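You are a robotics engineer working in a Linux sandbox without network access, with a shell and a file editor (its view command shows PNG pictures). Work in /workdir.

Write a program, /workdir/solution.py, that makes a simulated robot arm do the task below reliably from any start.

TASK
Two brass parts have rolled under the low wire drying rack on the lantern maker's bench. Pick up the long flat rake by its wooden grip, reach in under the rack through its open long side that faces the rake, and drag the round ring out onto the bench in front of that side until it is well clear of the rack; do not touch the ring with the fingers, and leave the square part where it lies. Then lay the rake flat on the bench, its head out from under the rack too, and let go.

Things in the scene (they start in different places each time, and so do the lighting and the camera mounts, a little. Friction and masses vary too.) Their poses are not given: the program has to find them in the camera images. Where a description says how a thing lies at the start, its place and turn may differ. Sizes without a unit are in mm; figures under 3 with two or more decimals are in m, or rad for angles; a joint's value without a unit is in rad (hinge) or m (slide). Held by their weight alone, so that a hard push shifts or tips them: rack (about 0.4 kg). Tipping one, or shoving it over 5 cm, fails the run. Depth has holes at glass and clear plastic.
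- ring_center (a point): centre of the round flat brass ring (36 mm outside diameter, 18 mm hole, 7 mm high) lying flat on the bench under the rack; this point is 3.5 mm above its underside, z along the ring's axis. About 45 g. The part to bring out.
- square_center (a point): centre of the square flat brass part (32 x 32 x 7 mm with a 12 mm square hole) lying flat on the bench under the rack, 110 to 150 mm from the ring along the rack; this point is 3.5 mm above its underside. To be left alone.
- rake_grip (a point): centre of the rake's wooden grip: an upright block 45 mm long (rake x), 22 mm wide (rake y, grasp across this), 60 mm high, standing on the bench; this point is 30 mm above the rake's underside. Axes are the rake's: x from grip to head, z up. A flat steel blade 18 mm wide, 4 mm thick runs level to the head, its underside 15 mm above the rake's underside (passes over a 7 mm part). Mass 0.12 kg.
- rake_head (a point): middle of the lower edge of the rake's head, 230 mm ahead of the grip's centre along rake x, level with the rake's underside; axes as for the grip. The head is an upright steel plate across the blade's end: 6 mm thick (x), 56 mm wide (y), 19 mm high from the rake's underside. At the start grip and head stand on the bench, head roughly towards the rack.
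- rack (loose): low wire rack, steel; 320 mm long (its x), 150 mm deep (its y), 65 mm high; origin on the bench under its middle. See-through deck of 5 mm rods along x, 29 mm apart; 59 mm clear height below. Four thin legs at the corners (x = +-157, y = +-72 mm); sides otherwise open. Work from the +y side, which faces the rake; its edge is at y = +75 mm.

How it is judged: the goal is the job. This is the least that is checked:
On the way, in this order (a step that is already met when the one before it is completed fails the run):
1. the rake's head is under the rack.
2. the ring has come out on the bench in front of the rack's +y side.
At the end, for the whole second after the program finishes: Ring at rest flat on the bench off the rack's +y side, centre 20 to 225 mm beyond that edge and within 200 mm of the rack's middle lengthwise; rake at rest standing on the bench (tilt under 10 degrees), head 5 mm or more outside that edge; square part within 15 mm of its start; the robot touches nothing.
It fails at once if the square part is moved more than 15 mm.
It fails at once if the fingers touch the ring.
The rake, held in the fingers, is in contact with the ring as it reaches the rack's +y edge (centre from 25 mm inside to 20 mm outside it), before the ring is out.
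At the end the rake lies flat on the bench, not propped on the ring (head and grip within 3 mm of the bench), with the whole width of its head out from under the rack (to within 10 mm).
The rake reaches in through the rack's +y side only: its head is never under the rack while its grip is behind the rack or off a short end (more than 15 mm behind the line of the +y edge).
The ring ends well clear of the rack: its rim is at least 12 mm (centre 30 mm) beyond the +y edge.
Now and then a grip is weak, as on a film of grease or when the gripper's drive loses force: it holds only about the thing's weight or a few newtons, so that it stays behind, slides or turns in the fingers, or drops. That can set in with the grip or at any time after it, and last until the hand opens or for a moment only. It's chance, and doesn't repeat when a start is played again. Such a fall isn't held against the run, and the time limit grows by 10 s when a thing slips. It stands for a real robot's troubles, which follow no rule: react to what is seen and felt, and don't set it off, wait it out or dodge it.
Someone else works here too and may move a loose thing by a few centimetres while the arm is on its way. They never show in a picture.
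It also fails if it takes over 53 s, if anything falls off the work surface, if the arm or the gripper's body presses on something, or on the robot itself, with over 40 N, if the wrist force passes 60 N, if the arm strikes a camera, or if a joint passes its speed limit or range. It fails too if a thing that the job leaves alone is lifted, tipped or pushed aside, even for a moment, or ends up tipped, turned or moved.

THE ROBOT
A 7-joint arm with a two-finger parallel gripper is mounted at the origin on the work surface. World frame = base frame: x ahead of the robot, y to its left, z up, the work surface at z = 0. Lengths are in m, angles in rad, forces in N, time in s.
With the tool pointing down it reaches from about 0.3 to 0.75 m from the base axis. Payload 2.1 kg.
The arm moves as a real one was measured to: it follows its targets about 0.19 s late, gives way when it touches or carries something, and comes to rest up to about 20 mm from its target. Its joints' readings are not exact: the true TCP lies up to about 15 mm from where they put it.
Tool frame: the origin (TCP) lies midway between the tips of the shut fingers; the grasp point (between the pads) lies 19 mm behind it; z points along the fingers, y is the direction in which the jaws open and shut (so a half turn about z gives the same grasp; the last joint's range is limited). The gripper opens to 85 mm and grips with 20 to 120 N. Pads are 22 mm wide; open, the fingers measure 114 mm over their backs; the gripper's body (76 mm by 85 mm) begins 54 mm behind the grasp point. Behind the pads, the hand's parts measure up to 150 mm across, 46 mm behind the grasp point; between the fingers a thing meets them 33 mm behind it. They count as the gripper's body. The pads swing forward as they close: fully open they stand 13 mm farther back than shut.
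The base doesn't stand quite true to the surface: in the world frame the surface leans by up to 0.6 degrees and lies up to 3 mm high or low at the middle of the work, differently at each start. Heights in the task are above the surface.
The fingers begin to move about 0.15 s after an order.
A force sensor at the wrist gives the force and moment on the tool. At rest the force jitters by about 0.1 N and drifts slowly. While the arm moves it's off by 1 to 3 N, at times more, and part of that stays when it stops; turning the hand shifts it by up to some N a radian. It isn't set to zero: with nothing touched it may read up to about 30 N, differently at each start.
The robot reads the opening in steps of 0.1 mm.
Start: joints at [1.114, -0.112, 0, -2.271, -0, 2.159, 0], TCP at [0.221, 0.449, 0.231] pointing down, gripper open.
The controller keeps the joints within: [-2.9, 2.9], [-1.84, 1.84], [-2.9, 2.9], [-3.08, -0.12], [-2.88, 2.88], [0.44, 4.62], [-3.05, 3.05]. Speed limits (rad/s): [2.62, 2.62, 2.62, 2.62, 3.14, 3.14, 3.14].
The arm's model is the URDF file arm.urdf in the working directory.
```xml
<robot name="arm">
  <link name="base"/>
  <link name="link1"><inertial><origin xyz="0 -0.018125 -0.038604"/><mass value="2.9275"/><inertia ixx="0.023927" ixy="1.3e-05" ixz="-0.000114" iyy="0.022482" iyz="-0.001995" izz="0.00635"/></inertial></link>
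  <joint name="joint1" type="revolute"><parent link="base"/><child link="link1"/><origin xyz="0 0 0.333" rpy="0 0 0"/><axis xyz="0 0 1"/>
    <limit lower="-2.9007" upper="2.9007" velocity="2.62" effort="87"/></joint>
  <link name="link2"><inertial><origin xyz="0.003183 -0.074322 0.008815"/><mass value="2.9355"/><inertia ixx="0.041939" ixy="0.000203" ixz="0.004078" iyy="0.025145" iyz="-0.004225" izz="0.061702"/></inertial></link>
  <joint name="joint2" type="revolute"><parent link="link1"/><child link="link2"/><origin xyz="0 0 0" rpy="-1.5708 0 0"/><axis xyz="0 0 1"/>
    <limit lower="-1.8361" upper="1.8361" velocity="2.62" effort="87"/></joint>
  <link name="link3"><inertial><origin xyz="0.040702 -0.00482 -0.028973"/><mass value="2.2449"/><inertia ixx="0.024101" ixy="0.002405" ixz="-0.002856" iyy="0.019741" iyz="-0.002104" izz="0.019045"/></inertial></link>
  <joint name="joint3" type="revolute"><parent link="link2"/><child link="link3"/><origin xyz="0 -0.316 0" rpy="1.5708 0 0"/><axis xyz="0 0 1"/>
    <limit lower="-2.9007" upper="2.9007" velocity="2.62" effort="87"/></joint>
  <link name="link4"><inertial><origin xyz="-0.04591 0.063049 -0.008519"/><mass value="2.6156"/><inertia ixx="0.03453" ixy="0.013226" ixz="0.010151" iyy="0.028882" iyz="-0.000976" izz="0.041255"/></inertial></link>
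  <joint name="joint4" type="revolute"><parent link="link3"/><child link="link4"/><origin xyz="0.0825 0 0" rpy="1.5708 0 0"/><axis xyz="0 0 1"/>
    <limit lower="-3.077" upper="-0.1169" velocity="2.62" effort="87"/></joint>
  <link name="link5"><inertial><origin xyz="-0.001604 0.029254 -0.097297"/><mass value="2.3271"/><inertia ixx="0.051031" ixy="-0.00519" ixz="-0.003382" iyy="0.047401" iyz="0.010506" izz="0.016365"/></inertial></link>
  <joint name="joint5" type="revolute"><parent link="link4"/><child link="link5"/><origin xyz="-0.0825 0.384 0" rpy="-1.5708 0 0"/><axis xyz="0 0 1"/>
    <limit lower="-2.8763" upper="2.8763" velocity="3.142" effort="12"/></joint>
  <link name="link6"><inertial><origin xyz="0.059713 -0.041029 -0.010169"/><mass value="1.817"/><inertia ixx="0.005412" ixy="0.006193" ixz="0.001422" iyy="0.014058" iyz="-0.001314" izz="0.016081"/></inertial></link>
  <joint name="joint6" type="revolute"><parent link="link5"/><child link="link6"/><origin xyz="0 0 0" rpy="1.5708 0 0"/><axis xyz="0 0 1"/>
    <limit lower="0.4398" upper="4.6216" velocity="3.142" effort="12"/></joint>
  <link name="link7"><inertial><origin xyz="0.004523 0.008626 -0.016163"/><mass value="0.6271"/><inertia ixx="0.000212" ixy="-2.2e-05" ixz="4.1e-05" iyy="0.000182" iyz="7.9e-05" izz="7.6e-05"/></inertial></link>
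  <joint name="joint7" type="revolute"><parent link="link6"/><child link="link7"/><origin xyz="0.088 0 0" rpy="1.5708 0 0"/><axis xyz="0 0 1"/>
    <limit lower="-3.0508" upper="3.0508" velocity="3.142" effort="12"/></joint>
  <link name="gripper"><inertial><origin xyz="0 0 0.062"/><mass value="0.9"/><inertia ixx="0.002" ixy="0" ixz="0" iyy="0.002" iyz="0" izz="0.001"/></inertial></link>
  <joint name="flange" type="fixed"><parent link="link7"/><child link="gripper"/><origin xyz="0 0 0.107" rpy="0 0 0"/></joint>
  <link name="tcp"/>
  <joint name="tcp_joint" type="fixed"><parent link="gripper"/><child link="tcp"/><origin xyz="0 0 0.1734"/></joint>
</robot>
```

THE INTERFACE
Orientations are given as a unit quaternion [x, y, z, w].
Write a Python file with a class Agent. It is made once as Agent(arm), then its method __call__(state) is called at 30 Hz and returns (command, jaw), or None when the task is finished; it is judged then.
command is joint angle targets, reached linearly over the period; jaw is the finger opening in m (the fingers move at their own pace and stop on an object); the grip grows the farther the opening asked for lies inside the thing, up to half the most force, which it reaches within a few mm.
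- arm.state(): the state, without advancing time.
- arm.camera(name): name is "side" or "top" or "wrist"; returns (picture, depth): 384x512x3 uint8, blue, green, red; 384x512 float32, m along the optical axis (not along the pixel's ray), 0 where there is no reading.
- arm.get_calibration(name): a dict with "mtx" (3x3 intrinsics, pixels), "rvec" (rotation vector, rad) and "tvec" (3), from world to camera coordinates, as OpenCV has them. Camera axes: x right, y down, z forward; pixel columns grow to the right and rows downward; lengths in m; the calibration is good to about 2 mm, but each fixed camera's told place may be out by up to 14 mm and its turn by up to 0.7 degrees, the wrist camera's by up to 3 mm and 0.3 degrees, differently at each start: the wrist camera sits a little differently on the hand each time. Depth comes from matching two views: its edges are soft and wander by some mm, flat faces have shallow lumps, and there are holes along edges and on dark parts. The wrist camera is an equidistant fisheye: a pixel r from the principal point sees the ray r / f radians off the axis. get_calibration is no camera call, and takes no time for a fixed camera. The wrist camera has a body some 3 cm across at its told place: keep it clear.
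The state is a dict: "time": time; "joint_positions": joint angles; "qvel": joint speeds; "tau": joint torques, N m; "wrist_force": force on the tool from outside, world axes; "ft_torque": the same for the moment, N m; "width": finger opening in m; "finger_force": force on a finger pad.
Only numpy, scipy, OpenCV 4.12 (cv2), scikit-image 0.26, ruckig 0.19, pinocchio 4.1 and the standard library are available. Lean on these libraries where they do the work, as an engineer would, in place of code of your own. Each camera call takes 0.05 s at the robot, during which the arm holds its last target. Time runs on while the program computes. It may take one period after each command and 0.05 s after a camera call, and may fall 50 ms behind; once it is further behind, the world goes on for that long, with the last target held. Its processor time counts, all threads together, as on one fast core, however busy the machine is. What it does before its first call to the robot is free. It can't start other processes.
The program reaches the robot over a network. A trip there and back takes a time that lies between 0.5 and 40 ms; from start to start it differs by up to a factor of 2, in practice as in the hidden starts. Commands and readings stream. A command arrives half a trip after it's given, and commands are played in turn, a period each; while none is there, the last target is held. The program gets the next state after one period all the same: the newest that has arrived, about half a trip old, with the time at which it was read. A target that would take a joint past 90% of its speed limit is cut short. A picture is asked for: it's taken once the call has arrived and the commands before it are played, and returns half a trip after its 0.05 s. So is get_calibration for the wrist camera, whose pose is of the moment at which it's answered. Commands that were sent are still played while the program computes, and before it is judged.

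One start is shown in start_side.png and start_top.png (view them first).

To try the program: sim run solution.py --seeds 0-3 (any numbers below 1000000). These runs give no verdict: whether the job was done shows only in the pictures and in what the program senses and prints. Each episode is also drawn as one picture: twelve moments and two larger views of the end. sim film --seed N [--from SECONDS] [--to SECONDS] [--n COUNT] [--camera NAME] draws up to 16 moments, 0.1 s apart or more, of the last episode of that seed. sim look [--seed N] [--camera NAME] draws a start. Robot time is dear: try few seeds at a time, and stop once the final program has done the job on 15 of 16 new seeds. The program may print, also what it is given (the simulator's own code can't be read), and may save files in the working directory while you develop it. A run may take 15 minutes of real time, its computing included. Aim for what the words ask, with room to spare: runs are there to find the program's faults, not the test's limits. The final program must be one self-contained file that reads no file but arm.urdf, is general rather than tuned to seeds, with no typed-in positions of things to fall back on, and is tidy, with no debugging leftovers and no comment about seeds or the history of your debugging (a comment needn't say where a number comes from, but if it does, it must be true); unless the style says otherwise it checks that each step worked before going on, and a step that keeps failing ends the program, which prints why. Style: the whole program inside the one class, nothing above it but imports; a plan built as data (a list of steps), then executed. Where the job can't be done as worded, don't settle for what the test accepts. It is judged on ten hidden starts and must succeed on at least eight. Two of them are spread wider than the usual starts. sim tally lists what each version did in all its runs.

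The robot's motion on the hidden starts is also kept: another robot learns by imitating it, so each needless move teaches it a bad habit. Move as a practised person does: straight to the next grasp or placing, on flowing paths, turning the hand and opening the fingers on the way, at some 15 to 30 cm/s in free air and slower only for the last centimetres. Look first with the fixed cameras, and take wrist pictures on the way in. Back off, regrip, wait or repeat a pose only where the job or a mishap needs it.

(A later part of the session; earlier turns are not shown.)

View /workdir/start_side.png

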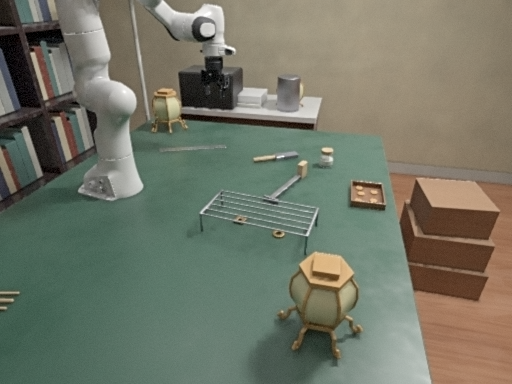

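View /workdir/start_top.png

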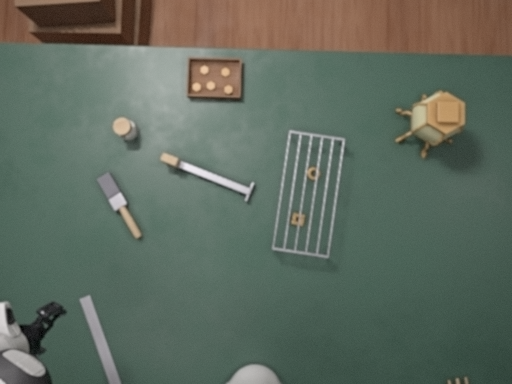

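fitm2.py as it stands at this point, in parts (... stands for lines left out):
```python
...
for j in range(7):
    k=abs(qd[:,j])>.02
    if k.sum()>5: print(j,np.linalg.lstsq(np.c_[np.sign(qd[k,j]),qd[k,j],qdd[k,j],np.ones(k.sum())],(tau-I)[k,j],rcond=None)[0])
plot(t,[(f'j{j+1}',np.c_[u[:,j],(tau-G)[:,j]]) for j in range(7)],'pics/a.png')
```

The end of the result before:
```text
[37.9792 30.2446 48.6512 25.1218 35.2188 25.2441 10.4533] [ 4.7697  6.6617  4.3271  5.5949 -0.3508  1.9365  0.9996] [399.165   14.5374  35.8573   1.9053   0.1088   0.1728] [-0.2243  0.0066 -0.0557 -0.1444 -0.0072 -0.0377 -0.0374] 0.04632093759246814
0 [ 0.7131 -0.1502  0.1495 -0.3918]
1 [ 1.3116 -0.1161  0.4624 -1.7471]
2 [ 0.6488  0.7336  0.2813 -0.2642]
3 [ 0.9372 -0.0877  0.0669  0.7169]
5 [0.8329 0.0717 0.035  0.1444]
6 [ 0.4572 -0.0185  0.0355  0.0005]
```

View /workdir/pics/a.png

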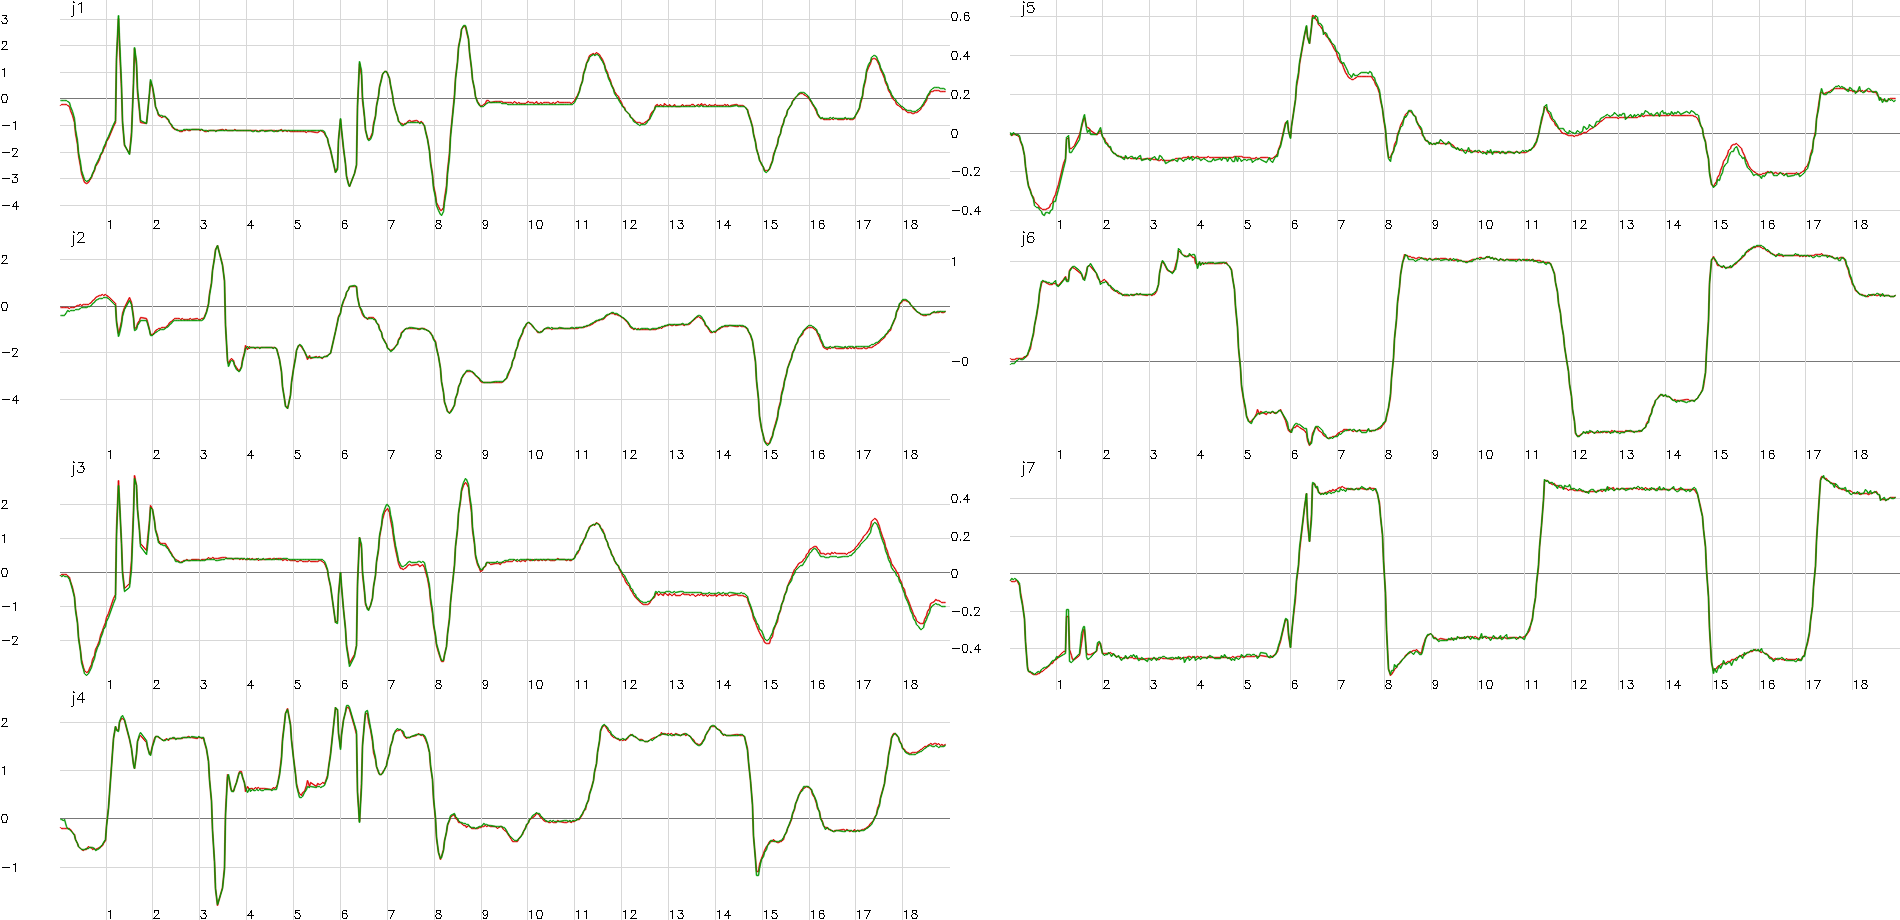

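```bash
cd /workdir; cat > solution.py <<'E'
from collections import Counter, deque
from types import SimpleNamespace

import cv2
import numpy as np
import pinocchio as pin
import ruckig


class Agent:
    """Rakes the brass ring out from under the wire rack.

    Poses are in the bench frame (z = 0 on the surface). The hand's frame is at the TCP and the
    rake's at the lower edge of its head; both have x towards the head and z up.
    """

    class Fault(Exception):
        """A step did not work; remedy lists the steps to do before the plan goes on at resume."""

        def __init__(self, reason, resume, remedy=()):
            super().__init__(reason)
            self.resume, self.remedy = resume, list(remedy)

    PLAN = ["survey", "approach", "grasp", "reach_in", "drag", "lay_down", "let_go", "withdraw"]
    MAX_FAILURES = 4
    LAST_RETRY = 44.0

    # The things
    RAKE_LENGTH = 0.230
    GRIP_LENGTH, GRIP_WIDTH, GRIP_TOP = 0.045, 0.022, 0.060
    BLADE_TOP = 0.019
    HOOKED = 0.021  # from the head to the centre of a ring that touches it
    RACK_EDGE, DECK = 0.075, 0.0625
    LEGS = np.array([(x, y) for x in (-0.157, 0.157) for y in (-0.072, 0.072)])

    # The motion
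    FAST, RAKING, SLOW = 0.28, 0.14, 0.08
    OPEN, SHUT = 0.062, 0.010
    HOVER, GRASP_HEIGHT, CARRY_HEIGHT = 0.13, 0.021, 0.022
    OVERREACH = 0.015  # the head comes down this far behind the ring
    PRESS, DIP = 0.002, 0.025  # raking: head aimed this far into the bench, rake tipped head down
    RING_OUT, RING_CLEAR = 0.070, 0.042  # ring's centre beyond the edge: aimed at, and accepted
    HEAD_CLEAR = 0.015
    REACH = 0.74

    # The arm's servo, fitted to logged joint torques: springs and dampers at joints and flange
    PERIOD, SERVO_DELAY, PICTURE_AGE = 1 / 30, 0.113, 0.045
    JOINT_SPRING = np.diag([40.0, 30, 50, 25, 35, 25, 10])
    JOINT_DAMPER = np.diag([4.8, 6.7, 4.3, 5.6, 3, 2, 1])
    FLANGE_SPRING = np.diag([400.0] * 3 + [15] * 3)
    FLANGE_DAMPER = np.diag([37.0] * 3 + [2] * 3)
    FRICTION = np.array([0.7, 1.2, 0.65, 0.9, 0.7, 0.8, 0.45])
    GAIN_P, GAIN_I, GAIN_F, CREEP = 0.3, 2.0, 3.0, 0.03
    JOINT_SHARE = np.diag([1, 1, 0.2, 1, 1, 1, 1])
    TCP_TO_HAND = pin.SE3(np.diag([-1.0, 1, -1]), np.zeros(3))

    def __init__(self, arm):
        cv2.setNumThreads(1)
        self.arm = arm
        self.model = pin.buildModelFromUrdf("arm.urdf")
        self.data = self.model.createData()
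        self.tcp, self.flange = self.model.getFrameId("tcp"), self.model.getFrameId("gripper")
        self.shapes = self.make_shapes()
        self.rays = {}
        self.jaw = self.OPEN
        self.trip = 0.02  # network round trip
        self.tilt, self.level = np.eye(3), 0.0  # the bench as the arm's readings have it
        self.offset = np.zeros(2)  # from the top camera's positions to the hand's
        self.hold = None  # the rake in the hand's frame
        self.touching = False
        self.program = self.execute()

    def __call__(self, state):
        self.state = state
        return next(self.program, None)

    # ---------------------------------------------------------------- the plan and its steps

    def execute(self):
        self.start_servo()
        steps, failures = list(self.PLAN), Counter()
        while steps:
            step = steps.pop(0)
            try:
                yield from getattr(self, step)()
            except self.Fault as fault:
                print(f"{self.state['time']:.1f} s, {step}: {fault}")
                failures[step] += 1
                yield from self.halt()
                if failures[step] == self.MAX_FAILURES or self.state["time"] > self.LAST_RETRY:
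                    print(f"Giving up: {step} did not work ({fault}).")
                    return
                steps = fault.remedy + self.PLAN[self.PLAN.index(fault.resume):]
        print(f"Done: the ring is {1000 * self.beyond_edge(self.ring):.0f} mm clear of the rack's edge.")

    def survey(self):
        """Find everything with the top camera."""
        view = yield from self.look("top")
        self.rake = self.find_rake(view)
        self.rack = self.find_rack(view)
        self.ring, self.square = self.find_parts(view)
        self.clutter = self.find_clutter(view)

    def approach(self):
        """Bring the open fingers down around the grip, correcting by wrist pictures on the way."""
        self.jaw = self.OPEN
        if self.hand().translation[2] < self.GRIP_TOP + 0.02:
            self.rise()
            yield from self.follow(until=0.3)
        self.move(self.over_grip(self.HOVER), self.FAST)
        yield from self.follow(until=0.75)
        for _ in range(5):
            view = yield from self.look("wrist")
            seen = self.measure_rake(view, self.rake)
            if seen is None:
                raise self.Fault("the wrist camera does not find the rake", "survey", ["stand_back"])
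            shift = np.linalg.norm(self.grip(seen) - self.grip(self.rake))
            self.rake = seen
            if shift < 0.008 and self.remaining() < 0.6:
                break
            self.move(self.over_grip(self.HOVER), self.FAST)
            yield from self.wait(0.2)
            yield from self.follow(until=0.45)
        self.move(self.over_grip(self.GRASP_HEIGHT), 0.16)
        yield from self.follow(guard=self.bump_guard("approach"))

    def grasp(self):
        """Close on the grip and note how the rake sits in the hand."""
        self.jaw = self.SHUT
        yield from self.wait(0.2)
        self.touching = True
        yield from self.wait(1.2, lambda: self.state["finger_force"] > 15)
        view = yield from self.look("wrist")
        seen = self.measure_rake(view, self.rake)
        if seen is None or abs(self.state["width"] - self.GRIP_WIDTH) > 0.005:
            raise self.Fault("the fingers missed the grip", "approach", ["let_go"])
        self.rake, self.hold = seen, view.hand.inverse() * seen
        self.lead_from(self.RAKE_LENGTH)
        yield from self.watch_bench()

    def reach_in(self):
        """Lift the rake, swing it into line and carry its head in over the ring."""
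        self.choose_heading()
        if self.ring_is_hooked():
            return
        self.touching = False
        guard = self.carry_guard()
        head = self.held_rake()
        self.carry(self.pose(*head.translation[:2], self.CARRY_HEIGHT, self.yaw(head)), self.SLOW)
        yield from self.follow(until=0.35, guard=guard)
        entry = self.entry_pose(head)
        if entry is not None:
            self.carry(entry, self.FAST)
            yield from self.wait(0.3, guard=guard)
            yield from self.follow(until=0.75, guard=guard)
        else:
            yield from self.follow(guard=guard)
        yield from self.watch_hold()
        yield from self.follow(until=0.45, guard=guard)
        for _ in range(3):
            self.carry(self.behind_ring(self.CARRY_HEIGHT), 0.2)
            aimed_at = self.ring + self.offset
            yield from self.wait(0.25, guard=guard)
            yield from self.follow(until=0.6, guard=guard)
            yield from self.watch_bench()
            yield from self.follow(until=0.3, guard=guard)
            yield from self.watch_hold()
            if np.linalg.norm(self.ring + self.offset - aimed_at) < 0.008:
                return
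            self.choose_heading()
        raise self.Fault("the ring does not stay where it was seen", "reach_in")

    def drag(self):
        """Set the head down behind the ring and draw it out."""
        guard = self.carry_guard()
        if not self.ring_is_hooked():
            self.carry(self.behind_ring(-self.PRESS, self.DIP), self.SLOW)
            yield from self.wait(1.0, lambda: self.held_rake().translation[2] < 0.004, guard)
        self.touching = True
        self.carry(self.lane_pose(self.RING_OUT, self.HOOKED, -self.PRESS, self.DIP), self.RAKING)
        yield from self.wait(0.6, guard=guard)
        for until in (0.9, 0.15):
            yield from self.follow(until=until + 0.25, guard=guard)
            yield from self.watch_hold(raking=True)
            yield from self.follow(until=until, guard=guard)
            yield from self.watch_bench()
            if not self.ring_is_hooked():
                raise self.Fault("the ring is not following the head", "reach_in")

    def lay_down(self):
        """Lower the rake until it stands on the bench."""
        self.touching = True
        yield from self.follow(until=0.1)
        head = self.planned_hand() * self.hold
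        unloaded = self.state["wrist_force"][2]
        self.carry(self.pose(*head.translation[:2], -0.001, self.yaw(head)), self.SLOW)
        yield from self.wait(self.remaining() + 0.1, lambda: self.state["wrist_force"][2] > unloaded + 6)
        yield from self.halt()
        self.rake = self.held_rake()

    def let_go(self):
        self.jaw, self.hold = self.OPEN, None
        yield from self.wait(1.0, lambda: self.state["width"] > self.GRIP_WIDTH + 0.02)
        self.touching = False
        if self.state["width"] < self.GRIP_WIDTH + 0.01:
            raise self.Fault("the fingers do not open", "let_go")

    def withdraw(self):
        """Lift the hand clear and check the result."""
        self.rise()
        yield from self.follow(until=0.2)
        view = yield from self.look("wrist")
        seen = self.measure_rake(view, self.rake)
        yield from self.follow()
        if seen is None:
            raise self.Fault("the rake is not where it was laid", "survey", ["stand_back"])
        self.rake = seen
        yield from self.watch_bench()
        if self.beyond_edge(self.ring) < self.RING_CLEAR:
            raise self.Fault("the ring is not clear of the rack", "approach")
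        if self.beyond_edge(seen.translation[:2] - self.offset) < self.HEAD_CLEAR:
            raise self.Fault("the rake's head is still under the rack", "approach")
        if seen.translation[2] > 0.0045:
            raise self.Fault("the rake's head is propped up", "approach")

    def recentre(self):
        """After a slip, bring the open fingers back to the middle of the grip."""
        view = yield from self.look("wrist")
        seen = self.measure_rake(view, self.rake)
        if seen is None:
            raise self.Fault("the rake is out of sight", "approach")
        self.rake = seen
        error = view.hand.inverse() * self.over_grip(self.GRASP_HEIGHT)
        if abs(error.translation[1]) > 0.012 or abs(self.yaw(error)) > 0.25:
            raise self.Fault("the grip is no longer between the fingers", "approach")
        self.move(self.over_grip(self.GRASP_HEIGHT), self.SLOW)
        yield from self.follow(guard=self.bump_guard("approach"))

    def stand_back(self):
        """Take the hand out of the top camera's view."""
        self.lead_from(0.0)
        self.move(self.home, self.FAST)
        yield from self.wait(self.remaining() + 0.2)

    # ---------------------------------------------------------------- checks

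    def bump_guard(self, resume, remedy=()):
        """A check that fails once the wrist force has risen well above what it is now."""
        unloaded = self.state["wrist_force"].copy()

        def guard():
            if np.linalg.norm(self.state["wrist_force"] - unloaded) > 15:
                raise self.Fault("the hand ran into something", resume, remedy)
        return guard

    def carry_guard(self):
        """A check that fails on a bump or when the rake leaves the fingers."""
        bump = self.bump_guard("grasp", ["lay_down", "let_go", "recentre"])

        def guard():
            bump()
            if self.state["width"] < self.GRIP_WIDTH - 0.005:
                self.rake = self.held_rake()
                raise self.Fault("the rake fell from the fingers", "grasp", ["let_go", "recentre"])
        return guard

    def watch_hold(self, raking=False):
        """See from the wrist whether the rake has slid or turned in the fingers."""
        view = yield from self.look("wrist")
        expected = view.hand * self.hold
        seen = self.measure_rake(view, expected)
        if seen is None:
            self.rake = expected
            raise self.Fault("the rake is out of sight", "grasp", ["let_go", "recentre"])
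        before, self.hold = self.hold, view.hand.inverse() * seen
        slide = np.linalg.norm(self.grip(self.hold) - self.grip(before))
        droop = abs(self.hold.translation[2] - before.translation[2])
        if slide > 0.008 or (droop > 0.007 and not raking):
            raise self.Fault("the rake slipped in the fingers", "grasp", ["lay_down", "let_go", "recentre"])

    def watch_bench(self):
        """Follow the rack and the parts from above, and tie that view to the hand by the rake's head."""
        view = yield from self.look("top")
        rack, contrast = self.fit(view, view.pale, self.shapes.rack, self.rack, (0.05, 0.05, 0.16), (10, 10, 3))
        if contrast > 0.6 * self.rack_contrast:
            self.rack = rack
        head = self.rake if self.hold is None else view.hand * self.hold
        place = head.translation[:2] - self.offset
        if self.hold is not None and self.beyond_edge(place) > 0 and not self.ring_is_hooked():
            shape = self.shapes.head + [0, 0, head.translation[2], 0]
            seen, contrast = self.fit(view, view.pale, shape, (*place, self.yaw(head)), (0.035, 0.035, 0.03), (10, 10, 1))
            if contrast > 5:
                self.offset = head.translation[:2] - seen[:2]
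        self.square = self.track_part(view, [self.square], self.ring)
        hooked = place - self.HOOKED * head.rotation[:2, 0]
        guesses = [self.ring, hooked] if self.touching else [self.ring]
        self.ring = self.track_part(view, guesses, self.square)
        self.ring_time = view.time

    def ring_is_hooked(self):
        """Whether the head was low and the ring just inside it, when the ring was last seen."""
        head = self.hand(self.ring_time) * self.hold
        x, y, _ = head.actInv(np.r_[self.ring + self.offset, 0.0])
        return head.translation[2] < 0.005 and -0.045 < x < -0.012 and abs(y) < 0.02

    # ---------------------------------------------------------------- geometry

    @staticmethod
    def pose(x, y, z, yaw, pitch=0.0):
        return pin.SE3(pin.rpy.rpyToMatrix(0.0, float(pitch), float(yaw)), np.array([x, y, z], float))

    @staticmethod
    def yaw(pose):
        return np.arctan2(pose.rotation[1, 0], pose.rotation[0, 0])

    @staticmethod
    def direction(angle):
        return np.array([np.cos(angle), np.sin(angle)])

    def grip(self, rake):
        """The middle of the grip's underside."""
        return rake.act(np.array([-self.RAKE_LENGTH, 0.0, 0.0]))

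    def over_grip(self, height):
        return self.pose(*self.grip(self.rake)[:2], height, self.yaw(self.rake))

    def held_rake(self):
        return self.hand() * self.hold

    def in_rack(self, points):
        axes = np.array([self.direction(self.rack[2]), self.direction(self.rack[2] + np.pi / 2)])
        return (points - self.rack[:2]) @ axes.T

    def beyond_edge(self, point):
        return self.in_rack(point)[1] - self.RACK_EDGE

    def on_lane(self, out, heading):
        """Where the ring will be, drawn back along a heading until it is out beyond the edge."""
        outward = np.sin(self.rack[2] - heading)
        return self.ring - self.direction(heading) * (out - self.beyond_edge(self.ring)) / outward

    def lane_pose(self, out, ahead, height, pitch=0.0):
        """The rake on the ring's way out, its head ahead of the point that lies out beyond the edge."""
        place = self.on_lane(out, self.heading) + ahead * self.direction(self.heading)
        return self.pose(*(place + self.offset), height, self.heading, pitch)

    def behind_ring(self, height, pitch=0.0):
        rake = self.lane_pose(self.beyond_edge(self.ring), self.HOOKED + self.OVERREACH, height, pitch)
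        if self.beyond_edge(self.grip(rake)[:2] - self.offset) < 0.035:
            raise self.Fault("the ring is beyond the rake's reach", "reach_in")
        return rake

    def entry_pose(self, head):
        """The rake lined up in front of the rack; None if its head is already underneath."""
        place = head.translation[:2] - self.offset
        out = self.beyond_edge(place)
        if abs(self.in_rack(place)[0]) > 0.1 and out > -0.01:
            out = 0.05
        if out < 0:
            return None
        return self.lane_pose(min(out, 0.05), 0.0, self.CARRY_HEIGHT)

    def choose_heading(self):
        """Rake square to the rack, or as little askew as legs, square part, clutter and reach allow."""
        def cost(skew):
            heading = self.rack[2] - np.pi / 2 + skew
            ahead = self.direction(heading)
            heads = np.linspace(self.ring + (self.HOOKED + self.OVERREACH) * ahead,
                                self.on_lane(self.RING_OUT - self.HOOKED, heading), 16)
            grips = heads - self.RAKE_LENGTH * ahead

            def crowding(path, things, room):
                return np.max(room - np.linalg.norm(path[:, None] - things, axis=2), initial=0.0)
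            return (0.02 * abs(skew) + crowding(self.in_rack(heads), self.LEGS, 0.045)
                    + crowding(heads, self.square[None], 0.068) + crowding(grips, self.clutter, 0.055)
                    + 0.3 * max(0.0, np.linalg.norm(grips, axis=1).max() - self.REACH))
        self.heading = self.rack[2] - np.pi / 2 + min(np.linspace(-0.3, 0.3, 13), key=cost)

    # ---------------------------------------------------------------- vision

    def make_shapes(self):
        """Rows of (x, y, z, weight): each shape is scored by its colour against the bench beside it."""
        def bar(start, end, z, count, beside, weight=1.0):
            line = np.linspace(start, end, count)
            side = beside * self.direction(np.arctan2(*(line[-1] - line[0])[::-1]) + np.pi / 2)
            return np.c_[np.vstack([line, line + side, line - side]), np.full(3 * count, z),
                         weight * np.repeat([1, -0.5, -0.5], count)]

        def circle(radius, weight):
            return [(*(radius * self.direction(a)), 0.006, weight) for a in np.arange(12) * np.pi / 6]

        top = self.BLADE_TOP
        rods = [bar((-0.14, y), (0.14, y), self.DECK, 8, 0.012) for y in np.linspace(-0.0725, 0.0725, 6)]
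        ends = [bar((x, -0.058), (x, 0.058), self.DECK, 9, 0.012) for x in (-0.157, 0.157)]
        blade = [bar((0.05, y), (0.21, y), top, 12, 0.02) for y in (-0.005, 0.005)]
        blade_end = [bar((-0.08, y), (-0.012, y), top, 6, 0.02) for y in (-0.005, 0.005)]
        past_end = [bar((0.009, y), (0.02, y), top, 3, 0.02, -1.0) for y in (-0.005, 0.005)]
        head = np.vstack([bar((0, 0.014 * s), (0, 0.026 * s), top, 5, 0.011) for s in (-1, 1)])
        return SimpleNamespace(rack=np.vstack(rods + ends),
                               rake=np.vstack(blade + [head + [self.RAKE_LENGTH, 0, 0, 0]]),
                               head=np.vstack(blade_end + past_end + [head]),
                               part=np.array(circle(0.013, 1.0) + circle(0.027, -1.0)))

    def look(self, name):
        """Take a picture and return it with its camera's pose above the bench."""
        # The target is held during the call, so it is first sent half that time ahead.
        yield from self.tick(lead=(0.05 + self.trip) / 2)
        asked = self.state["time"]
        picture, depth = self.arm.camera(name)
        self.read_state()
        self.trip = np.clip(self.state["time"] - asked - 0.05, 0.0, 0.04)
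        camera = self.cameras[name]
        if name not in self.rays:
            self.rays[name] = self.pixel_rays(camera.mtx, depth.shape, fisheye=name == "wrist")
        blue, green, red = cv2.split(picture.astype(np.float32))
        view = SimpleNamespace(time=self.state["time"] - self.PICTURE_AGE, mtx=camera.mtx, depth=depth,
                               rays=self.rays[name], red=red, pale=red + blue - 2 * green, warm=red - blue)
        if name == "wrist":
            hand = self.raw_hand(view.time)
            view.pose = hand * camera.pose
            self.tilt, self.level = self.fit_bench(view, hand.translation[:2], 0.25)
            view.pose = self.hand(view.time) * camera.pose
        else:
            view.pose = camera.pose
            if not camera.levelled:
                middle = np.r_[camera.pose.translation[:2], 0.0]
                tilt, level = self.fit_bench(view, middle[:2], 0.4)
                bench = pin.SE3(tilt, middle + [0, 0, level] - tilt @ middle)
                view.pose = camera.pose = bench.inverse() * camera.pose
                camera.levelled = True
        view.hand = self.hand(view.time)
        return view

    @staticmethod
    def pixel_rays(mtx, shape, fisheye):
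        v, u = np.indices(shape)
        x, y = (u - mtx[0, 2]) / mtx[0, 0], (v - mtx[1, 2]) / mtx[1, 1]
        off_axis = np.hypot(x, y) + 1e-9
        stretch = np.tan(off_axis) / off_axis if fisheye else 1.0
        return np.dstack([x * stretch, y * stretch, np.ones(shape)]).astype(np.float32)

    @staticmethod
    def cloud(view, step=1):
        """The point seen by every step-th pixel; NaN where depth has a hole."""
        depth = view.depth[::step, ::step, None]
        points = view.rays[::step, ::step] * np.where(depth > 0, depth, np.nan)
        return cv2.transform(points, view.pose.homogeneous[:3])

    @staticmethod
    def robust_fit(inputs, values):
        """Slopes and intercept of a linear fit that leaves outliers out."""
        rows = np.c_[inputs, np.ones(len(values))]
        error = np.abs(values - np.median(values))
        for _ in range(5):
            near = error <= 3 * np.median(error)
            fit = np.linalg.lstsq(rows[near], values[near], rcond=None)[0]
            error = np.abs(values - rows @ fit)
        return fit

    def fit_bench(self, view, centre, radius):
        """The bench's tilt, and its height at centre."""
        points = self.cloud(view, 6).reshape(-1, 3) - np.r_[centre, 0.0]
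        points = points[(np.abs(points[:, 2]) < 0.05) & (np.hypot(*points[:, :2].T) < radius)]
        slope_x, slope_y, level = self.robust_fit(points[:, :2], points[:, 2])
        return pin.exp3(np.array([slope_y, -slope_x, 0.0])), level

    @staticmethod
    def project(view, x, y, z):
        matrix = (view.mtx @ view.pose.inverse().homogeneous[:3]).astype(np.float32)
        x, y, z = (np.asarray(a, np.float32) for a in (x, y, z))
        u, v, w = (row[0] * x + row[1] * y + (row[2] * z + row[3]) for row in matrix)
        return u / w, v / w

    def sample(self, view, image, x, y, z):
        return cv2.remap(image, *self.project(view, x, y, z), cv2.INTER_LINEAR, borderMode=cv2.BORDER_REPLICATE)

    @staticmethod
    def at_height(view, outline, z):
        """Where the rays of an outline's pixels meet a level plane."""
        rays = view.rays[outline[:, 0, 1], outline[:, 0, 0]] @ view.pose.rotation.T
        eye = view.pose.translation
        return (eye + rays * (z - eye[2]) / rays[:, 2:])[:, :2].astype(np.float32)

    def fit(self, view, image, shape, guess, reach, steps):
        """The best (x, y, yaw) of a shape within reach of a guess, and its contrast there."""
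        along, across, z, weight = shape.T.astype(np.float32)
        best, reach, steps = np.array(guess, float), np.array(reach), np.array(steps)
        for _ in range(4):
            grid = np.meshgrid(*[np.linspace(-r, r, 2 * n + 1) for r, n in zip(reach, steps)])
            poses = best + np.stack(grid, -1).reshape(-1, 3)
            x, y, yaw = poses.T.astype(np.float32)[..., None]
            cos, sin = np.cos(yaw), np.sin(yaw)
            scores = self.sample(view, image, x + cos * along - sin * across, y + sin * along + cos * across, z) @ weight
            best, reach, steps = poses[scores.argmax()], reach / np.maximum(steps, 1), 2 * np.sign(steps)
        return best, scores.max() / weight[weight > 0].sum()

    @staticmethod
    def warmth(view):
        """How much more like wood or brass each pixel is than the bench around it."""
        return cv2.morphologyEx(view.warm, cv2.MORPH_TOPHAT, np.ones((25, 25), np.uint8))

    def warm_spots(self, view):
        mask = cv2.morphologyEx((self.warmth(view) > 22).astype(np.uint8), cv2.MORPH_CLOSE, np.ones((5, 5), np.uint8))
        outlines = cv2.findContours(mask, cv2.RETR_EXTERNAL, cv2.CHAIN_APPROX_NONE)[0]
        return [outline for outline in outlines if 30 < cv2.contourArea(outline) < 450]

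    def find_rake(self, view):
        """The tall wooden block that has a steel blade and head in front of it."""
        height = np.nan_to_num(self.cloud(view)[..., 2])
        found = []
        for outline in self.warm_spots(view):
            u, v, w, h = cv2.boundingRect(outline)
            if 0.03 < np.percentile(height[v:v + h, u:u + w], 90) < 0.1:
                centre = cv2.minAreaRect(self.at_height(view, outline, 0.05))[0]
                guess, _ = self.fit(view, view.pale, self.shapes.rake, (*centre, 0), (0, 0, np.pi), (0, 0, 90))
                found.append(self.fit(view, view.pale, self.shapes.rake, guess, (0.012, 0.012, 0.06), (3, 3, 3)))
        grip, contrast = max(found, key=lambda f: f[1], default=(None, 0))
        if contrast < 9:
            raise self.Fault("the rake is not to be seen", "survey")
        return self.pose(*(grip[:2] + self.RAKE_LENGTH * self.direction(grip[2])), 0.0, grip[2])

    def find_rack(self, view):
        """The rack's (x, y, yaw), its +y side towards the rake: a low, wide patch of depth with rods."""
        def disc(size):
            return cv2.getStructuringElement(cv2.MORPH_ELLIPSE, (size, size))

        height = self.cloud(view)[..., 2]
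        tall = cv2.dilate((height > 0.09).astype(np.uint8), disc(9))
        raised = cv2.medianBlur((~(height < 0.018) & (tall == 0)).astype(np.uint8), 3)
        decks = cv2.morphologyEx(cv2.morphologyEx(raised, cv2.MORPH_CLOSE, disc(13)), cv2.MORPH_OPEN, disc(31))
        found = []
        for outline in cv2.findContours(decks, cv2.RETR_EXTERNAL, cv2.CHAIN_APPROX_SIMPLE)[0]:
            centre, size, angle = cv2.minAreaRect(self.at_height(view, outline, self.DECK))
            if 0.24 < max(size) < 0.46 and 0.1 < min(size) < 0.26:
                guess = (*centre, np.radians(angle + 90 * (size[1] > size[0])))
                found.append(self.fit(view, view.pale, self.shapes.rack, guess, (0.06, 0.06, 0.24), (12, 12, 6)))
        rack, self.rack_contrast = max(found, key=lambda f: f[1], default=(None, 0))
        if self.rack_contrast < 5:
            raise self.Fault("the rack is not to be seen", "survey")
        if (self.grip(self.rake)[:2] - rack[:2]) @ self.direction(rack[2] + np.pi / 2) < 0:
            rack[2] += np.pi
        return rack

    def find_parts(self, view):
        """The ring and the square part: the two brass spots at the rack, the rounder one first."""
        warmth, found = self.warmth(view), []
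        for outline in self.warm_spots(view):
            centre = self.at_height(view, outline, 0.006).mean(axis=0)
            x, y = self.in_rack(centre)
            if abs(x) < 0.16 and -0.085 < y < self.RACK_EDGE + 0.12:
                found.append(self.fit(view, warmth, self.shapes.part, (*centre, 0), (0.01, 0.01, 0), (4, 4, 0)))
        found.sort(key=lambda f: f[1], reverse=True)
        if len(found) < 2:
            raise self.Fault("the two brass parts are not to be seen", "survey")
        self.part_contrast = found[1][1]
        return sorted((pose[:2] for pose, _ in found[:2]), key=lambda c: self.roundness(view, c), reverse=True)

    def roundness(self, view, centre):
        """How much better the ring's outline matches a part than the square's, at its best turn."""
        along, across = np.meshgrid(np.arange(-36, 37) * 0.0015, np.arange(-20, 21) * 0.0015)
        cos, sin = self.direction(self.rack[2])
        patch = self.sample(view, view.red, centre[0] + cos * along - sin * across,
                            centre[1] + sin * along + cos * across, 0.006)
        beside = np.abs(along[0]) > 0.029
        patch = (patch - np.median(patch[:, beside], axis=1, keepdims=True))[:, ~beside]  # takes the rods out
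        x, y = np.meshgrid(*[np.linspace(-0.024, 0.024, 97)] * 2)

        def match(radius, inner, outer):
            template = cv2.GaussianBlur(((radius > inner) & (radius < outer)).astype(np.float32), (0, 0), 4)
            return cv2.matchTemplate(patch.copy(), template[::3, ::3].copy(), cv2.TM_CCOEFF_NORMED).max()
        squares = (np.maximum(np.abs(c * x + s * y), np.abs(c * y - s * x))
                   for c, s in self.direction(np.radians(np.arange(0, 90, 10))).T)
        return match(np.hypot(x, y), 0.009, 0.018) - max(match(square, 0.006, 0.016) for square in squares)

    def find_clutter(self, view):
        """Points on the other things that stand on the bench."""
        points = self.cloud(view, 2)
        raised = ((points[..., 2] > 0.012) & (points[..., 2] < 0.15)).astype(np.uint8)
        points = points[cv2.morphologyEx(raised, cv2.MORPH_OPEN, np.ones((2, 2), np.uint8), anchor=(0, 0)) & raised > 0]
        x, y, _ = ((points - self.rake.translation) @ self.rake.rotation).T
        on_rake = (x > -self.RAKE_LENGTH - 0.04) & (x < 0.02) & (np.abs(y) < 0.04)
        x, y = self.in_rack(points[:, :2]).T
        return points[~on_rake & (np.abs(x) < 0.35) & (y > self.RACK_EDGE + 0.03) & (y < 0.5), :2]

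    def track_part(self, view, guesses, other):
        """A brass part near one of the guesses, the other part blotted out; the first guess if hidden."""
        warmth = self.warmth(view)
        cv2.circle(warmth, tuple(round(float(c)) for c in self.project(view, *other, 0.006)), 10, 0, -1)
        pose, contrast = max((self.fit(view, warmth, self.shapes.part, (*guess, 0), (0.05, 0.05, 0), (12, 12, 0))
                              for guess in guesses), key=lambda f: f[1])
        return pose[:2] if contrast > 0.2 * self.part_contrast else guesses[0]

    def measure_rake(self, view, expected):
        """The rake's pose from the grip and blade in a wrist picture; None if they are not near expected."""
        points = self.cloud(view, 2)
        wood, steel = view.warm[::2, ::2] > 20, view.warm[::2, ::2] < 15
        near = np.linalg.norm(points[..., :2] - self.grip(expected)[:2], axis=2)
        count, labels = cv2.connectedComponents(
            (wood & (near < 0.1) & (points[..., 2] > 0.045) & (points[..., 2] < 0.1)).astype(np.uint8))
        blocks = [label for label in range(1, count) if np.count_nonzero(labels == label) > 40]
        for label in sorted(blocks, key=lambda label: near[labels == label].mean()):
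            rake = self.fit_rake(points[labels == label], points[steel & (near < 0.25)], self.yaw(expected))
            if rake is not None:
                return rake
        return None

    def fit_rake(self, block, steel, yaw):
        """The rake's pose from points of its grip and points that may be on its blade."""
        top = np.percentile(block[:, 2], 80)
        centre = np.median(block[block[:, 2] > top - 0.004], axis=0)
        steel = steel[(steel[:, 2] > max(0.012, top - 0.065)) & (steel[:, 2] < top - 0.032)]
        x, y, _ = ((steel - centre) @ self.pose(0, 0, 0, yaw).rotation).T
        ahead = (np.hypot(x, y) > 0.04) & (np.hypot(x, y) < 0.13) & (np.abs(y) < x)
        if np.count_nonzero(ahead) < 60:
            return None
        rake = self.pose(*centre[:2], 0.0, yaw + np.median(np.arctan2(y, x)[ahead]))
        for _ in range(2):
            x, y, z = ((steel - rake.translation) @ rake.rotation).T
            blade = (x > 0.04) & (x < 0.14) & (np.abs(y) < 0.014)
            core = blade & (np.abs(y) < 0.005)
            if np.count_nonzero(core) < 30 or np.ptp(x[core]) < 0.03:
                return None
            turn, side = np.polyfit(x[blade], y[blade], 1)
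            slope, height = self.robust_fit(x[core], z[core])
            rake = rake * self.pose(0, side, height - self.BLADE_TOP, np.arctan(turn), -np.arctan(slope))
        x, _, z = ((block - rake.translation) @ rake.rotation).T
        face = np.abs(z - self.GRIP_TOP) < 0.004
        if np.count_nonzero(face) < 20:
            return None
        return rake * self.pose(np.percentile(x[face], 98) - self.GRIP_LENGTH / 2 + self.RAKE_LENGTH, 0, 0, 0)

    # ---------------------------------------------------------------- motion
    # The reference is a sum of straight, jerk-limited strokes; where they overlap the path flows.

    def start_servo(self):
        self.readings, self.references = deque(maxlen=90), deque(maxlen=30)
        self.read_state()
        self.joints, self.bias = self.state["joint_positions"].copy(), np.zeros(7)
        self.home = self.raw_hand()
        self.lever, self.base, self.strokes = 0.0, self.as_vector(self.home), []
        self.cameras = {}
        for name in ("top", "wrist"):
            told = self.arm.get_calibration(name)
            pose = pin.SE3(cv2.Rodrigues(told["rvec"])[0], np.ravel(told["tvec"])).inverse()
            self.cameras[name] = SimpleNamespace(mtx=told["mtx"], levelled=False,
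                                                 pose=self.home.inverse() * pose if name == "wrist" else pose)
        self.read_state()
        self.clock = self.state["time"]

    def read_state(self):
        self.state = self.arm.state()
        self.readings.append(np.r_[self.state["time"], self.state["joint_positions"]])

    @staticmethod
    def at_time(history, time):
        times, *columns = np.array(history).T
        return np.array([np.interp(time, times, column) for column in columns])

    def forward(self, joints):
        pin.framesForwardKinematics(self.model, self.data, joints)
        return self.data.oMf[self.tcp].copy()

    def raw_hand(self, time=np.inf):
        """The hand's pose by the joint readings, now or a moment ago."""
        return self.forward(self.at_time(self.readings, time)) * self.TCP_TO_HAND

    def bench_under(self, hand):
        """From the bench frame to the arm's, as it holds around the hand."""
        foot = np.r_[hand.translation[:2], 0.0]
        return pin.SE3(self.tilt, foot + [0, 0, self.level] - self.tilt @ foot)

    def hand(self, time=np.inf):
        raw = self.raw_hand(time)
        return self.bench_under(raw).inverse() * raw

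    def planned_hand(self):
        """The hand's pose once all strokes are played."""
        raw = self.as_pose(self.reference(np.inf))
        return self.bench_under(raw).inverse() * raw

    def as_vector(self, hand):
        """Position and angles of the point that leads the motion, a lever ahead of the hand."""
        return np.r_[hand.act(np.array([self.lever, 0.0, 0.0])), pin.rpy.matrixToRpy(hand.rotation)]

    def as_pose(self, vector):
        return pin.SE3(pin.rpy.rpyToMatrix(vector[3:]), vector[:3].copy()) * self.pose(-self.lever, 0, 0, 0)

    def lead_from(self, lever):
        """At rest, choose which point ahead of the hand moves in straight lines."""
        hand = self.as_pose(self.reference(np.inf))
        self.lever = lever
        self.base, self.strokes = self.as_vector(hand), []

    def reference(self, time):
        return self.base + sum(step * profile.at_time(np.clip(time - start, 0, profile.duration))[0][0]
                               for start, step, profile in self.strokes)

    def remaining(self):
        return max((start + profile.duration - self.clock for start, _, profile in self.strokes), default=0.0)

    def add_stroke(self, step, length, speed, start_speed=0.0):
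        request, profile = ruckig.InputParameter(1), ruckig.Trajectory(1)
        request.current_position, request.current_velocity = [0.0], [start_speed]
        request.target_position, request.max_velocity = [length], [speed]
        request.max_acceleration, request.max_jerk = ([2.0], [20.0]) if start_speed else ([0.7], [3.5])
        ruckig.Ruckig(1).calculate(request, profile)
        self.strokes.append((self.clock, step / length, profile))

    def move(self, hand, speed):
        """Add the stroke that makes the motion end with the hand at this pose."""
        goal, end = self.bench_under(hand) * hand, self.reference(np.inf)
        step = self.as_vector(goal) - end
        step[3:] = (step[3:] + np.pi) % (2 * np.pi) - np.pi
        travel = goal.translation - self.as_pose(end).translation
        self.add_stroke(step, max(np.linalg.norm(step[:3]), np.linalg.norm(travel),
                                  0.25 * np.linalg.norm(step[3:]), 1e-4), speed)

    def carry(self, rake, speed):
        self.move(rake * self.hold.inverse(), speed)

    def rise(self):
        hand = self.planned_hand()
        self.move(self.pose(*hand.translation[:2], self.HOVER, self.yaw(hand)), self.FAST)

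    def halt(self):
        """Drop what is left of the strokes and brake."""
        here = self.reference(self.clock)
        velocity = (here - self.reference(self.clock - 0.01)) / 0.01
        speed = max(np.linalg.norm(velocity[:3]), 0.25 * np.linalg.norm(velocity[3:]))
        self.base, self.strokes = here, []
        if speed > 0.005:
            self.add_stroke(0.13 * velocity, 0.13 * speed, speed, start_speed=speed)
        yield from self.follow()

    def follow(self, until=0.0, guard=None):
        """Play the strokes until only so many seconds of them are left."""
        yield from self.wait(self.remaining() - until, guard=guard)

    def wait(self, seconds, condition=None, guard=None):
        end = self.clock + seconds
        while self.clock < end and not (condition and condition()):
            yield from self.tick()
            if guard:
                guard()

    def solve(self, time):
        """Joint angles for the reference at a time, near the last ones."""
        goal, joints = self.as_pose(self.reference(time)) * self.TCP_TO_HAND, self.joints
        for _ in range(3):
            error = pin.log6(self.forward(joints).inverse() * goal).vector
            jacobian = pin.computeFrameJacobian(self.model, self.data, joints, self.tcp)
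            shared = self.JOINT_SHARE @ jacobian.T
            joints = joints + shared @ np.linalg.solve(jacobian @ shared + 1e-4 * np.eye(6), error)
        return joints

    def tick(self, lead=0.0):
        """Send one target: the reference plus the stretch the servo's springs need to follow it."""
        self.read_state()
        self.clock = max(self.clock, self.state["time"] + lead)
        self.joints = joints = self.solve(self.clock)
        self.references.append(np.r_[self.clock, joints])
        before, after = self.solve(self.clock - self.PERIOD), self.solve(self.clock + self.PERIOD)
        velocity = (after - before) / (2 * self.PERIOD)
        acceleration = (after + before - 2 * joints) / self.PERIOD ** 2

        jacobian = pin.computeFrameJacobian(self.model, self.data, joints, self.flange)
        spring = self.JOINT_SPRING + jacobian.T @ self.FLANGE_SPRING @ jacobian
        damper = self.JOINT_DAMPER + jacobian.T @ self.FLANGE_DAMPER @ jacobian
        inertia = pin.crba(self.model, self.data, joints)
        due = self.at_time(self.references, self.state["time"] - self.SERVO_DELAY - self.trip)
        error = due - self.state["joint_positions"]
        if not self.touching:
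            self.bias = np.clip(self.bias + self.GAIN_I * self.PERIOD * spring @ error, -4, 4)
        friction = self.FRICTION * np.tanh((velocity + self.GAIN_F * error) / self.CREEP)
        torque = inertia @ acceleration + damper @ velocity + friction + self.bias
        target = joints + self.GAIN_P * error + np.linalg.solve(spring, torque)
        yield np.clip(target, self.model.lowerPositionLimit + 0.03, self.model.upperPositionLimit - 0.03), self.jaw
E
cat > mock.py <<'E'
import numpy as np,pinocchio as pin,sys
from solution import Agent
from pl import plot
np.set_printoptions(precision=2,suppress=True,linewidth=150)
class Arm:
    def __init__(s,fs=1,trip=.027,bias=1):
        s.m=pin.buildModelFromUrdf('arm.urdf');s.d=s.m.createData();s.q=np.array([1.114,-.112,0,-2.271,0,2.159,0]);s.v=np.zeros(7);s.t=0;s.trip=trip
        s.ct=[-1,0];s.cq=[s.q.copy()]*2;s.F=np.array([.71,1.31,.65,.94,.8,.83,.46])*fs;s.b=np.array([-.2,-1.7,-.26,.8,0,.17,0])*bias;s.f=np.zeros(7);s.log=[];s.k=0
    def adv(s,T):
        A=Agent;h=1/240
        for _ in range(round(T/h)):
            tt=s.t-.082-s.trip
            while s.k+2<len(s.ct) and s.ct[s.k+1]<tt:s.k+=1
            u=np.clip((tt-s.ct[s.k])/max(s.ct[s.k+1]-s.ct[s.k],1e-9),0,1);c=s.cq[s.k]*(1-u)+s.cq[s.k+1]*u
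            J=pin.computeFrameJacobian(s.m,s.d,s.q,s.m.getFrameId('gripper'));K=A.JOINT_SPRING+J.T@A.FLANGE_SPRING@J;D=A.JOINT_DAMPER+J.T@A.FLANGE_DAMPER@J
            M=pin.crba(s.m,s.d,s.q)+np.diag([.15,.3,.2,.1,.04,.04,.04]);W=np.linalg.inv(M+h*D)*h
            v=s.v+W@(K@(c-s.q)-D@s.v-s.b+s.f)
            for _ in range(4):
                for j in range(7):
                    n=min(max(s.f[j]-v[j]/W[j,j],-s.F[j]),s.F[j]);v+=W[:,j]*(n-s.f[j]);s.f[j]=n
            s.v=v;s.q=s.q+h*v;s.t+=h;s.log.append(np.r_[s.t,s.q])
    def state(s):return dict(time=s.t,joint_positions=s.q.copy(),wrist_force=np.zeros(3))
    def get_calibration(s,n):return dict(mtx=np.eye(3),rvec=np.zeros(3),tvec=np.zeros(3))
    def cmd(s,c):s.ct+=[s.t,s.t+1/30];s.cq+=[s.cq[-1],c];s.adv(1/30)
class T(Agent):
    def pic(s):
        yield from s.tick(lead=(.05+s.trip)/2);s.arm.adv(.05+s.arm.trip);s.read_state()
    def execute(s):
        s.start_servo();s.trip=s.arm.trip;P=s.pose;s.ev=[]
        s.move(P(.515,.257,.13,-1.2),.28);yield from s.follow(.75);yield from s.pic();yield from s.follow(.45);yield from s.pic()
        s.move(P(.515,.257,.021,-1.2),.16);yield from s.follow();yield from s.wait(.3);s.ev.append(s.clock);s.touching=True;yield from s.wait(.4);s.touching=False
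        s.lead_from(.23);s.move(P(.515,.257,.043,-1.2),.08);yield from s.follow(.35);s.move(P(.68,.16,.043,-1.72),.28);yield from s.follow(.75);yield from s.pic();yield from s.follow(.45)
        s.move(P(.66,.02,.043,-1.72),.2);yield from s.follow(.6);yield from s.pic();yield from s.follow(.3);yield from s.pic()
        s.move(P(.66,.02,.025,-1.72,.025),.08);yield from s.follow();s.ev.append(s.clock);s.touching=True
        s.move(P(.685,.18,.025,-1.72,.025),.14);yield from s.follow(.9);yield from s.pic();s.ev.append(s.clock);yield from s.follow();s.move(P(.685,.18,.02,-1.72),.08);yield from s.follow();yield from s.wait(1.5);s.ev.append(s.clock-.1)
def run(kw={},pl=False,**k):
    arm=Arm(**k);a=T(arm);a.__dict__.update(kw);R=[]
    while (c:=a(arm.state())) is not None:R.append(np.r_[a.clock,a.joints]);arm.cmd(c[0])
    L=np.array(arm.log)[::4];t=L[:,0];R=np.array(R)
    qr=np.array([np.interp(t-.113-arm.trip,R[:,0],R[:,j+1]) for j in range(7)]).T
    H=lambda q,l:(a.forward(q)*a.TCP_TO_HAND).act(np.array([l,0,0.]))
    e=np.array([H(x,0)-H(y,0) for x,y in zip(L[:,1:],qr)])*1e3;eh=np.array([H(x,.23)-H(y,.23) for x,y in zip(L[:,1:],qr)])*1e3
    if pl:plot(t,[('tcp',e),('head',eh),('v',np.gradient([H(x,0) for x in L[:,1:]],t,axis=0)),('qerr',L[:,1:]-qr),('cmd-q',np.array([np.interp(t,arm.ct,np.array(arm.cq)[:,j]) for j in range(7)]).T-qr)],'pics/a.png',1,1500,marks=a.ev)
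    k=t>2.3
    return np.r_[np.sqrt((e[k]**2).mean(0)),np.sqrt((eh[k]**2).mean(0)),abs(eh[k]).max(0)]
if __name__=='__main__':
    from multiprocessing import Pool
    import itertools
    S=[dict(GAIN_P=p,GAIN_I=i,GAIN_F=f,CREEP=c) for p in (0,.4) for i in (1,2) for f,c in ((0,.02),(2,.03),(3,.015),(1.5,.01))]
    def f(kw):return np.mean([run(kw,fs=.75,trip=.04),run(kw,fs=1.25,trip=.01,bias=-.5),run(kw)],0)
    for kw,r in zip(S,Pool(4).map(f,S)):print(kw,r)
    run(pl=True)
E
OMP_NUM_THREADS=1 python mock.py
```

View /workdir/pics/a.png

```text
multiprocessing.pool.RemoteTraceback: 
"""
Traceback (most recent call last):
  File "/workdir/mock.py", line 50, in f
    def f(kw):return np.mean([run(kw,fs=.75,trip=.04),run(kw,fs=1.25,trip=.01,bias=-.5),run(kw)],0)
                              ~~~^^^^^^^^^^^^^^^^^^^^
  File "/workdir/mock.py", line 38, in run
    while (c:=a(arm.state())) is not None:R.append(np.r_[a.clock,a.joints]);arm.cmd(c[0])
              ~^^^^^^^^^^^^^
  File "/workdir/solution.py", line 75, in __call__
    return next(self.program, None)
  File "/workdir/mock.py", line 29, in execute
    s.start_servo();s.trip=s.arm.trip;P=s.pose;s.ev=[]
    ~~~~~~~~~~~~~^^
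  File "/workdir/solution.py", line 640, in start_servo
    self.lever, self.base, self.strokes = 0.0, self.as_vector(self.home), []
                                               ~~~~~~~~~~~~~~^^^^^^^^^^^
  File "/workdir/solution.py", line 683, in as_vector
    return np.r_[hand.act(np.array([self.lever, 0.0, 0.0])), pin.rpy.matrixToRpy(hand.rotation)]
                                    ^^^^^^^^^^
AttributeError: 'T' object has no attribute 'lever'. Did you mean: 'level'?
"""

The above exception was the direct cause of the following exception:

Traceback (most recent call last):
  File "/workdir/mock.py", line 51, in <module>
    for kw,r in zip(S,Pool(4).map(f,S)):print(kw,r)
                      ~~~~~~~~~~~^^^^^
AttributeError: 'T' object has no attribute 'lever'
```

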